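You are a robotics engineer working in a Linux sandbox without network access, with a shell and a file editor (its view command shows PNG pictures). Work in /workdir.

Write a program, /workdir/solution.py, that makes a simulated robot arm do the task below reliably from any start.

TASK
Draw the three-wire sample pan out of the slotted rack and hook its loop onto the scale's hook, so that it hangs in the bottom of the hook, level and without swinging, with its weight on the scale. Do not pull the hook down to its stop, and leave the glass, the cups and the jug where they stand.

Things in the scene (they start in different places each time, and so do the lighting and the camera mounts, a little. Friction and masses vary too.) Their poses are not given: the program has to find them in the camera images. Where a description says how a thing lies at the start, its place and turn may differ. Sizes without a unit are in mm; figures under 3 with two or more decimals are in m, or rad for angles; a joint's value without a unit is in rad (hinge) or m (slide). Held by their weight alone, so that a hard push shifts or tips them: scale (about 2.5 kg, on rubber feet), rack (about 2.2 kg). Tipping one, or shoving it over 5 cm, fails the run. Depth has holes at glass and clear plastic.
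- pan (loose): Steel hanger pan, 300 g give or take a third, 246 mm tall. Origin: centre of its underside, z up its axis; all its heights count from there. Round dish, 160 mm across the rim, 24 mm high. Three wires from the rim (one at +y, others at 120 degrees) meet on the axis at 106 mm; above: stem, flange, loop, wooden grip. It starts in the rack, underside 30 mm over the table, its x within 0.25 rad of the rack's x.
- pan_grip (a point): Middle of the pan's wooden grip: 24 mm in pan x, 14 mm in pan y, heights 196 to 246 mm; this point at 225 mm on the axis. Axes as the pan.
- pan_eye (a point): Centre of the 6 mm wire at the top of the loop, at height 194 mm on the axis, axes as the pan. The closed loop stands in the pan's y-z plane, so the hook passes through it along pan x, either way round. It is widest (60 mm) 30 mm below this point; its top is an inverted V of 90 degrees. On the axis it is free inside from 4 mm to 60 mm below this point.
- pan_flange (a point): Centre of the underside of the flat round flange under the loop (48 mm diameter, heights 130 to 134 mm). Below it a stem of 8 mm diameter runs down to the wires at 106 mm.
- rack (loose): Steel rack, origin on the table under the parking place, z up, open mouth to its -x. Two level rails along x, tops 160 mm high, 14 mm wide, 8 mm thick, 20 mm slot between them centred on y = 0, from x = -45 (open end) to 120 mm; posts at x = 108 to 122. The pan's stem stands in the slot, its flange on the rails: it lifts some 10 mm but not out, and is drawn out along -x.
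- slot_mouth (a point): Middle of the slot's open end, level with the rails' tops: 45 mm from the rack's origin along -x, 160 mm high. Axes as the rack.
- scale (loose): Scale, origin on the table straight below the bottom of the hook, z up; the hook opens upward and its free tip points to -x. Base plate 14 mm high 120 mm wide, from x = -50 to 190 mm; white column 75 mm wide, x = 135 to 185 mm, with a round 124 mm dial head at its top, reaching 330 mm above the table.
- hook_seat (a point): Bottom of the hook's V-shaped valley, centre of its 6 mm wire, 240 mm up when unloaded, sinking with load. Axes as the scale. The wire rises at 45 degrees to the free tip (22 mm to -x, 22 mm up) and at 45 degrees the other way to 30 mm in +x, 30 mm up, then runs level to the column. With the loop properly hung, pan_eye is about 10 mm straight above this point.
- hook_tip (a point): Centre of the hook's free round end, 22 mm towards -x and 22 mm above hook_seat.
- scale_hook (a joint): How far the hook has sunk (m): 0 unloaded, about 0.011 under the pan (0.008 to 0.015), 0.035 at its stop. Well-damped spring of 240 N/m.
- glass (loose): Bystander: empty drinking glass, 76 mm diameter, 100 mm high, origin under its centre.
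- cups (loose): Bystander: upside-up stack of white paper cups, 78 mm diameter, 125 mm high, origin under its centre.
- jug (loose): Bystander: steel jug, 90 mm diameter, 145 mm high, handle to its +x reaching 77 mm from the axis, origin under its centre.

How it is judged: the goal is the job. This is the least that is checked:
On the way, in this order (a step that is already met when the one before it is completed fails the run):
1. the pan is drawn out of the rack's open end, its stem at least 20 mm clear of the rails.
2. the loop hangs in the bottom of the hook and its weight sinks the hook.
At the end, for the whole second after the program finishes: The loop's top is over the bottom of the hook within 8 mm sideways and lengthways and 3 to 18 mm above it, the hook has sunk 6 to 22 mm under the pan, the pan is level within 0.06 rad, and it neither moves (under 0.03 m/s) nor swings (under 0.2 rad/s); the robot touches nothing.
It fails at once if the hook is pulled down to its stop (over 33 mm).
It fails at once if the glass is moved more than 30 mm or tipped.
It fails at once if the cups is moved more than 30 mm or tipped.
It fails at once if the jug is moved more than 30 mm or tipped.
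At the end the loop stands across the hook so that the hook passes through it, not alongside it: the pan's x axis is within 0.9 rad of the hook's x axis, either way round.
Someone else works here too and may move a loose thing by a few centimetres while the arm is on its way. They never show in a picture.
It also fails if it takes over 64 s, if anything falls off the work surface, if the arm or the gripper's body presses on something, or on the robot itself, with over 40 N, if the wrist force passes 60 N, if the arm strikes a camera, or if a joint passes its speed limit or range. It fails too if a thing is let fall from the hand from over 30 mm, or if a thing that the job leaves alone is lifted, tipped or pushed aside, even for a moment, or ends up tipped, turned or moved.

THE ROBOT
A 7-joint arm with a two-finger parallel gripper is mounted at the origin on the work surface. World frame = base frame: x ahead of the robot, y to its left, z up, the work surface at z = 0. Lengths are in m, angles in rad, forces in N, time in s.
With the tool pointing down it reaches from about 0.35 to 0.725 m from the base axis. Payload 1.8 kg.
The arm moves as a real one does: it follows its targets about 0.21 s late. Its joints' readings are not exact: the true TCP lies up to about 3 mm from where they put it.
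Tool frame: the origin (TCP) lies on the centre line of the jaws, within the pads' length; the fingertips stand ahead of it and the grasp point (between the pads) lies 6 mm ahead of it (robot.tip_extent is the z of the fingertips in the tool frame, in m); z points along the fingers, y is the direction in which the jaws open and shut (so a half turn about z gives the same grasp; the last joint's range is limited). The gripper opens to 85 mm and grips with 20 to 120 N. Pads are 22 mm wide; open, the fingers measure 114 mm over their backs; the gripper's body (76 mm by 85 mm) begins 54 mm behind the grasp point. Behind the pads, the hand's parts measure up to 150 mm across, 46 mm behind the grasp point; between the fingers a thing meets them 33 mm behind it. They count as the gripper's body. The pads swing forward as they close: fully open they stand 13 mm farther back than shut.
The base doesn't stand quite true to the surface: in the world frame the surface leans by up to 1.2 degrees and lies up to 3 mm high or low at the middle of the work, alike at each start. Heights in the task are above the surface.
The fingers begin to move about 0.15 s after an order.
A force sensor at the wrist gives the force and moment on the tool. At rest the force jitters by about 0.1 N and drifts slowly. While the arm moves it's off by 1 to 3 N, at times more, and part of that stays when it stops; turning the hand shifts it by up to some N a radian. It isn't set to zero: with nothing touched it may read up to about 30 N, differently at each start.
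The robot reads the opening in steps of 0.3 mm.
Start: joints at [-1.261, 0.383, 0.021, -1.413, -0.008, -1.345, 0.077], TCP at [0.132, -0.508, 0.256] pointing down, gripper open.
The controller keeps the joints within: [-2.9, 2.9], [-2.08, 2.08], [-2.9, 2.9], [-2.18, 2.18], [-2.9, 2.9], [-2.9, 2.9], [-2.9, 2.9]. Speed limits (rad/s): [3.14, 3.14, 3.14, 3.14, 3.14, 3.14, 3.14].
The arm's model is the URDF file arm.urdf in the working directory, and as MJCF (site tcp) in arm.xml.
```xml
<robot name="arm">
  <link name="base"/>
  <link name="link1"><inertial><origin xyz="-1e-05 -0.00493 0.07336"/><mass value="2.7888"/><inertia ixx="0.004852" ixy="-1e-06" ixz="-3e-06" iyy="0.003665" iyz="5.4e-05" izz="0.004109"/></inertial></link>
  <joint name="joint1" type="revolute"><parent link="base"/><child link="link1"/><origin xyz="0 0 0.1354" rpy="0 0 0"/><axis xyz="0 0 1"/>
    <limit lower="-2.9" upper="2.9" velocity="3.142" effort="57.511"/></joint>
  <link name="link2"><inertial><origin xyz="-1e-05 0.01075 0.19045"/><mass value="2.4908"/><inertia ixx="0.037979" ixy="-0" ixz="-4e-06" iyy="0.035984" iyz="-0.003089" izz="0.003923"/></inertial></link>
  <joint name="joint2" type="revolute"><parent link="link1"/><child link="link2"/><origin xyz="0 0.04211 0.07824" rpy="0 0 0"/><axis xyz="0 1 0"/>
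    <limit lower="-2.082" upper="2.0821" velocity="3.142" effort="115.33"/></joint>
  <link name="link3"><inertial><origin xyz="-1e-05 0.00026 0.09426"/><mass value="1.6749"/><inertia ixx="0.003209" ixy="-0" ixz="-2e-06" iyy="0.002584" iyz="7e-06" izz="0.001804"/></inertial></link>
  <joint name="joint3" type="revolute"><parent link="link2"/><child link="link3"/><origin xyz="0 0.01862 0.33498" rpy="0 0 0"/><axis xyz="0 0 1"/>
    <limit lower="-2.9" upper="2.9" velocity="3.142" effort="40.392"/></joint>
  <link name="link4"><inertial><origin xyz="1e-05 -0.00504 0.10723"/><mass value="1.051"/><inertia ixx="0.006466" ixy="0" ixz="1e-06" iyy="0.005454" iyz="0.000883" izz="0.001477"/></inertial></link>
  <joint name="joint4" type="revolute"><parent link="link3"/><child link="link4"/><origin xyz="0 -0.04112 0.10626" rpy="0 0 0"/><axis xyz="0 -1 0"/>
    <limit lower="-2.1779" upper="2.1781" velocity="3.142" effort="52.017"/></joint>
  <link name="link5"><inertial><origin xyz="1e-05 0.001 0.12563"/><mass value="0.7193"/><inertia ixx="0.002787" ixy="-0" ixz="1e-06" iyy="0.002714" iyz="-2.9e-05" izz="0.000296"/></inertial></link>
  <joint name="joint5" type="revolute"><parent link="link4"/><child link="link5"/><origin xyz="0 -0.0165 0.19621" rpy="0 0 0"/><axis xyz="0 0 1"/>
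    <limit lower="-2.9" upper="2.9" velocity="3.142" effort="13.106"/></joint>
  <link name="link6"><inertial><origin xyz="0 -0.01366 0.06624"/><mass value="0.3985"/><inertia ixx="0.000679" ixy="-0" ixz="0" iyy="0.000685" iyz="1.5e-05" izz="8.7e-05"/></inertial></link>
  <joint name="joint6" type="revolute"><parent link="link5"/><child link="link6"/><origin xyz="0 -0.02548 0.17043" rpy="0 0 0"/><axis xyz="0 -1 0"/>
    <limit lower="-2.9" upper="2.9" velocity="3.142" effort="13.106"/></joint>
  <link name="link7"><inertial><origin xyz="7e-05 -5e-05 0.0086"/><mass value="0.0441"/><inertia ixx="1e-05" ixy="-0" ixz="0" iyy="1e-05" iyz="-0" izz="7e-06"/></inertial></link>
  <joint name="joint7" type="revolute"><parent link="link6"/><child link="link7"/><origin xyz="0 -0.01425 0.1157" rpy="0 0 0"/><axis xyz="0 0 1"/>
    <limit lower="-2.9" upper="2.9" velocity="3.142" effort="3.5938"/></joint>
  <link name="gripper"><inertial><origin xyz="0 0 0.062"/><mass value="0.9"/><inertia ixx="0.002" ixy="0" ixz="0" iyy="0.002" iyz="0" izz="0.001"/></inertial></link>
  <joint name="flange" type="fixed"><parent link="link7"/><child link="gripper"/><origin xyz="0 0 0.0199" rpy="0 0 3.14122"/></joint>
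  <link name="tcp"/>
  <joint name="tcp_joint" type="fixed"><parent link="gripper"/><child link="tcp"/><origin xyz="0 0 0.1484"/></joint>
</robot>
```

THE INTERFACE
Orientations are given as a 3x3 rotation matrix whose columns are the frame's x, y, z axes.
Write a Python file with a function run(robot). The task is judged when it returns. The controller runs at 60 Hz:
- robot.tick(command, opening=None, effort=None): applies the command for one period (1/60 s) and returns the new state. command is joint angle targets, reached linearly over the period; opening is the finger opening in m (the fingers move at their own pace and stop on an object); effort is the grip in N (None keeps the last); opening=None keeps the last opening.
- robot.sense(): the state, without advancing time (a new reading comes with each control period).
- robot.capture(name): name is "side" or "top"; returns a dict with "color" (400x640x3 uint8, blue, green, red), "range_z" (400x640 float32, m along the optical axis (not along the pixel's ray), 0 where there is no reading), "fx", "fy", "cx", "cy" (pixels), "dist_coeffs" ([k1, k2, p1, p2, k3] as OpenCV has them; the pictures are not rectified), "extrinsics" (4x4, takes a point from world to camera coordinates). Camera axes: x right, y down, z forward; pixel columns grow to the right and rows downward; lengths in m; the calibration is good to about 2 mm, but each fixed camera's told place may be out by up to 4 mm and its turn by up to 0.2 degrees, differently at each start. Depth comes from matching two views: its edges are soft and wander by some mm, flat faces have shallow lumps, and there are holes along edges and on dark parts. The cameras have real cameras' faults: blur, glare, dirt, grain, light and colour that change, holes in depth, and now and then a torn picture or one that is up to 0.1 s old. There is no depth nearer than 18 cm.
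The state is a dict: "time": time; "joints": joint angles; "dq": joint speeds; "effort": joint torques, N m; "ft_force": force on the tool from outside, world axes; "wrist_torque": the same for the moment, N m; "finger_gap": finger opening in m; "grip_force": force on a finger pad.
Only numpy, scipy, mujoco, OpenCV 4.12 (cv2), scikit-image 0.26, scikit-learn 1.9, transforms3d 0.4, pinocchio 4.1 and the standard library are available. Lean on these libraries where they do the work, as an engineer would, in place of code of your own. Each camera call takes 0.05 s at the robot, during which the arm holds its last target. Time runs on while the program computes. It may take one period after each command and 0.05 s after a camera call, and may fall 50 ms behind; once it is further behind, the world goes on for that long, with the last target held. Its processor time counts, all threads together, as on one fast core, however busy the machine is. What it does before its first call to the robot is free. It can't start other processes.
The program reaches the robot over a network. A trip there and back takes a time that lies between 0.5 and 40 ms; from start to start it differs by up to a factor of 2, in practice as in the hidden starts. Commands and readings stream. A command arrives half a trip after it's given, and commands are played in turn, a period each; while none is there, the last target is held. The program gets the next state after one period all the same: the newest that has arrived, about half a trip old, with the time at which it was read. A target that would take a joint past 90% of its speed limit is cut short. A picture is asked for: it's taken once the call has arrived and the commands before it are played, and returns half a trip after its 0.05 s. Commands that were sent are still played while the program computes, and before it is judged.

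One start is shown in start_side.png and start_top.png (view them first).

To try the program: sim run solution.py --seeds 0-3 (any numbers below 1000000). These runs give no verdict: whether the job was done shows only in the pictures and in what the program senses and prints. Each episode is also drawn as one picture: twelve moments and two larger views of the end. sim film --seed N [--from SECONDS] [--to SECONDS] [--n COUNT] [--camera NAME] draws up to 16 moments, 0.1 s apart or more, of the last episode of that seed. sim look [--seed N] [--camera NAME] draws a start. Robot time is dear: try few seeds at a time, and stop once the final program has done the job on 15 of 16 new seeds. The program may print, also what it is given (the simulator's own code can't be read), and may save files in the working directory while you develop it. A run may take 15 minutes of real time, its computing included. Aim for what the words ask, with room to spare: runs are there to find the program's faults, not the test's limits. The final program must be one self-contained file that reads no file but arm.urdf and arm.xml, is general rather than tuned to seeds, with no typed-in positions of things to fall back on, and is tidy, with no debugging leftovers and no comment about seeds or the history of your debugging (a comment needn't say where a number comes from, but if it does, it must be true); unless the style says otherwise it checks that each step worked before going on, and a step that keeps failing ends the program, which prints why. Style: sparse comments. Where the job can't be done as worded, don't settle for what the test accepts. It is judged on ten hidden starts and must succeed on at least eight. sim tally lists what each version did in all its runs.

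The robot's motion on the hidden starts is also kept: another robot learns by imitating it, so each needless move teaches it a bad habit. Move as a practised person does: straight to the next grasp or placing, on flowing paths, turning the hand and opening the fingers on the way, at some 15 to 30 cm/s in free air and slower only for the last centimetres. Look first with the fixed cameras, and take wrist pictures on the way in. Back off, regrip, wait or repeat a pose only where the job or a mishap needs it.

View /workdir/start_side.png

View /workdir/start_top.png

```bash
cd /workdir; ls -la; cat arm.xml; sim --help; nproc; which python python3
```

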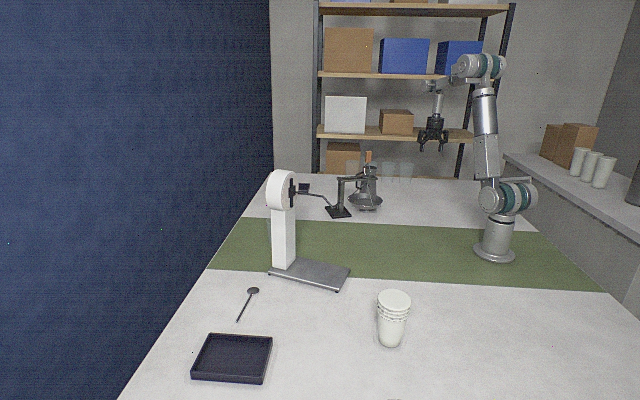

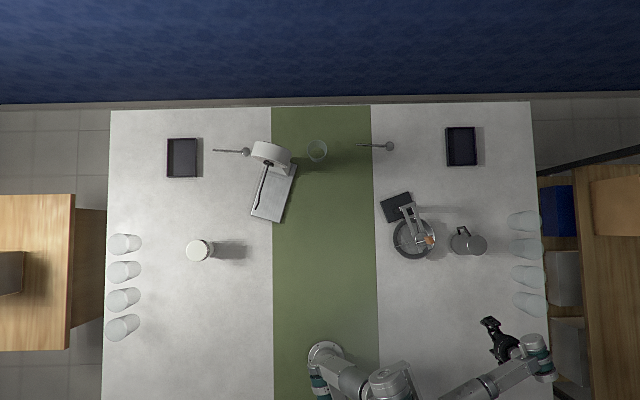

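```text
total 864
drwxr-xr-x  3 agent agent   4096 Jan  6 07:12 .
drwxr-xr-x 23 root  root    4096 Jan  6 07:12 ..
-rw-r--r--  1 agent agent   3451 Jan  1  1970 arm.urdf
-rw-r--r--  1 agent agent   2390 Jan  1  1970 arm.xml
drwxr-xr-x  2 agent agent   4096 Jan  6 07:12 pics
-rw-r--r--  1 agent agent 498862 Jan  1  1970 start_side.png
-rw-r--r--  1 agent agent 361388 Jan  1  1970 start_top.png
<mujoco model="arm">
  <compiler angle="radian" eulerseq="XYZ"/>
  <worldbody>
    <body name="link1" pos="0 0 0.1354" euler="0 0 0">
      <joint name="joint1" axis="0 0 1" range="-2.9 2.9" armature="0.254"/>
      <inertial pos="-1e-05 -0.00493 0.07336" mass="2.7888" fullinertia="0.004852 0.003665 0.004109 -1e-06 -3e-06 5.4e-05"/>
      <body name="link2" pos="0 0.04211 0.07824" euler="0 0 0">
        <joint name="joint2" axis="0 1 0" range="-2.082 2.0821" armature="0.477"/>
        <inertial pos="-1e-05 0.01075 0.19045" mass="2.4908" fullinertia="0.037979 0.035984 0.003923 -0 -4e-06 -0.003089"/>
        <body name="link3" pos="0 0.01862 0.33498" euler="0 0 0">
          <joint name="joint3" axis="0 0 1" range="-2.9 2.9" armature="0.111"/>
          <inertial pos="-1e-05 0.00026 0.09426" mass="1.6749" fullinertia="0.003209 0.002584 0.001804 -0 -2e-06 7e-06"/>
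          <body name="link4" pos="0 -0.04112 0.10626" euler="0 0 0">
            <joint name="joint4" axis="0 -1 0" range="-2.1779 2.1781" armature="0.12"/>
            <inertial pos="1e-05 -0.00504 0.10723" mass="1.051" fullinertia="0.006466 0.005454 0.001477 0 1e-06 0.000883"/>
            <body name="link5" pos="0 -0.0165 0.19621" euler="0 0 0">
              <joint name="joint5" axis="0 0 1" range="-2.9 2.9" armature="0.0252"/>
              <inertial pos="1e-05 0.001 0.12563" mass="0.7193" fullinertia="0.002787 0.002714 0.000296 -0 1e-06 -2.9e-05"/>
              <body name="link6" pos="0 -0.02548 0.17043" euler="0 0 0">
                <joint name="joint6" axis="0 -1 0" range="-2.9 2.9" armature="0.0246"/>
                <inertial pos="0 -0.01366 0.06624" mass="0.3985" fullinertia="0.000679 0.000685 8.7e-05 -0 0 1.5e-05"/>
                <body name="link7" pos="0 -0.01425 0.1157" euler="0 0 0">
                  <joint name="joint7" axis="0 0 1" range="-2.9 2.9" armature="0.00252"/>
                  <inertial pos="7e-05 -5e-05 0.0086" mass="0.0441" fullinertia="1e-05 1e-05 7e-06 -0 0 -0"/>
                  <body name="gripper" pos="0 0 0.0199" euler="0 0 3.14122">
                    <inertial pos="0 0 0.062" mass="0.9" diaginertia="0.002 0.002 0.001"/>
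                    <site name="tcp" pos="0 0 0.1484"/>
                  </body>
                </body>
              </body>
            </body>
          </body>
        </body>
      </body>
    </body>
  </worldbody>
</mujoco>usage: sim [-h] {run,look,film,tally} ...

positional arguments:
  {run,look,film,tally}

options:
  -h, --help            show this help message and exit
4
/bin/python
/bin/python3
```

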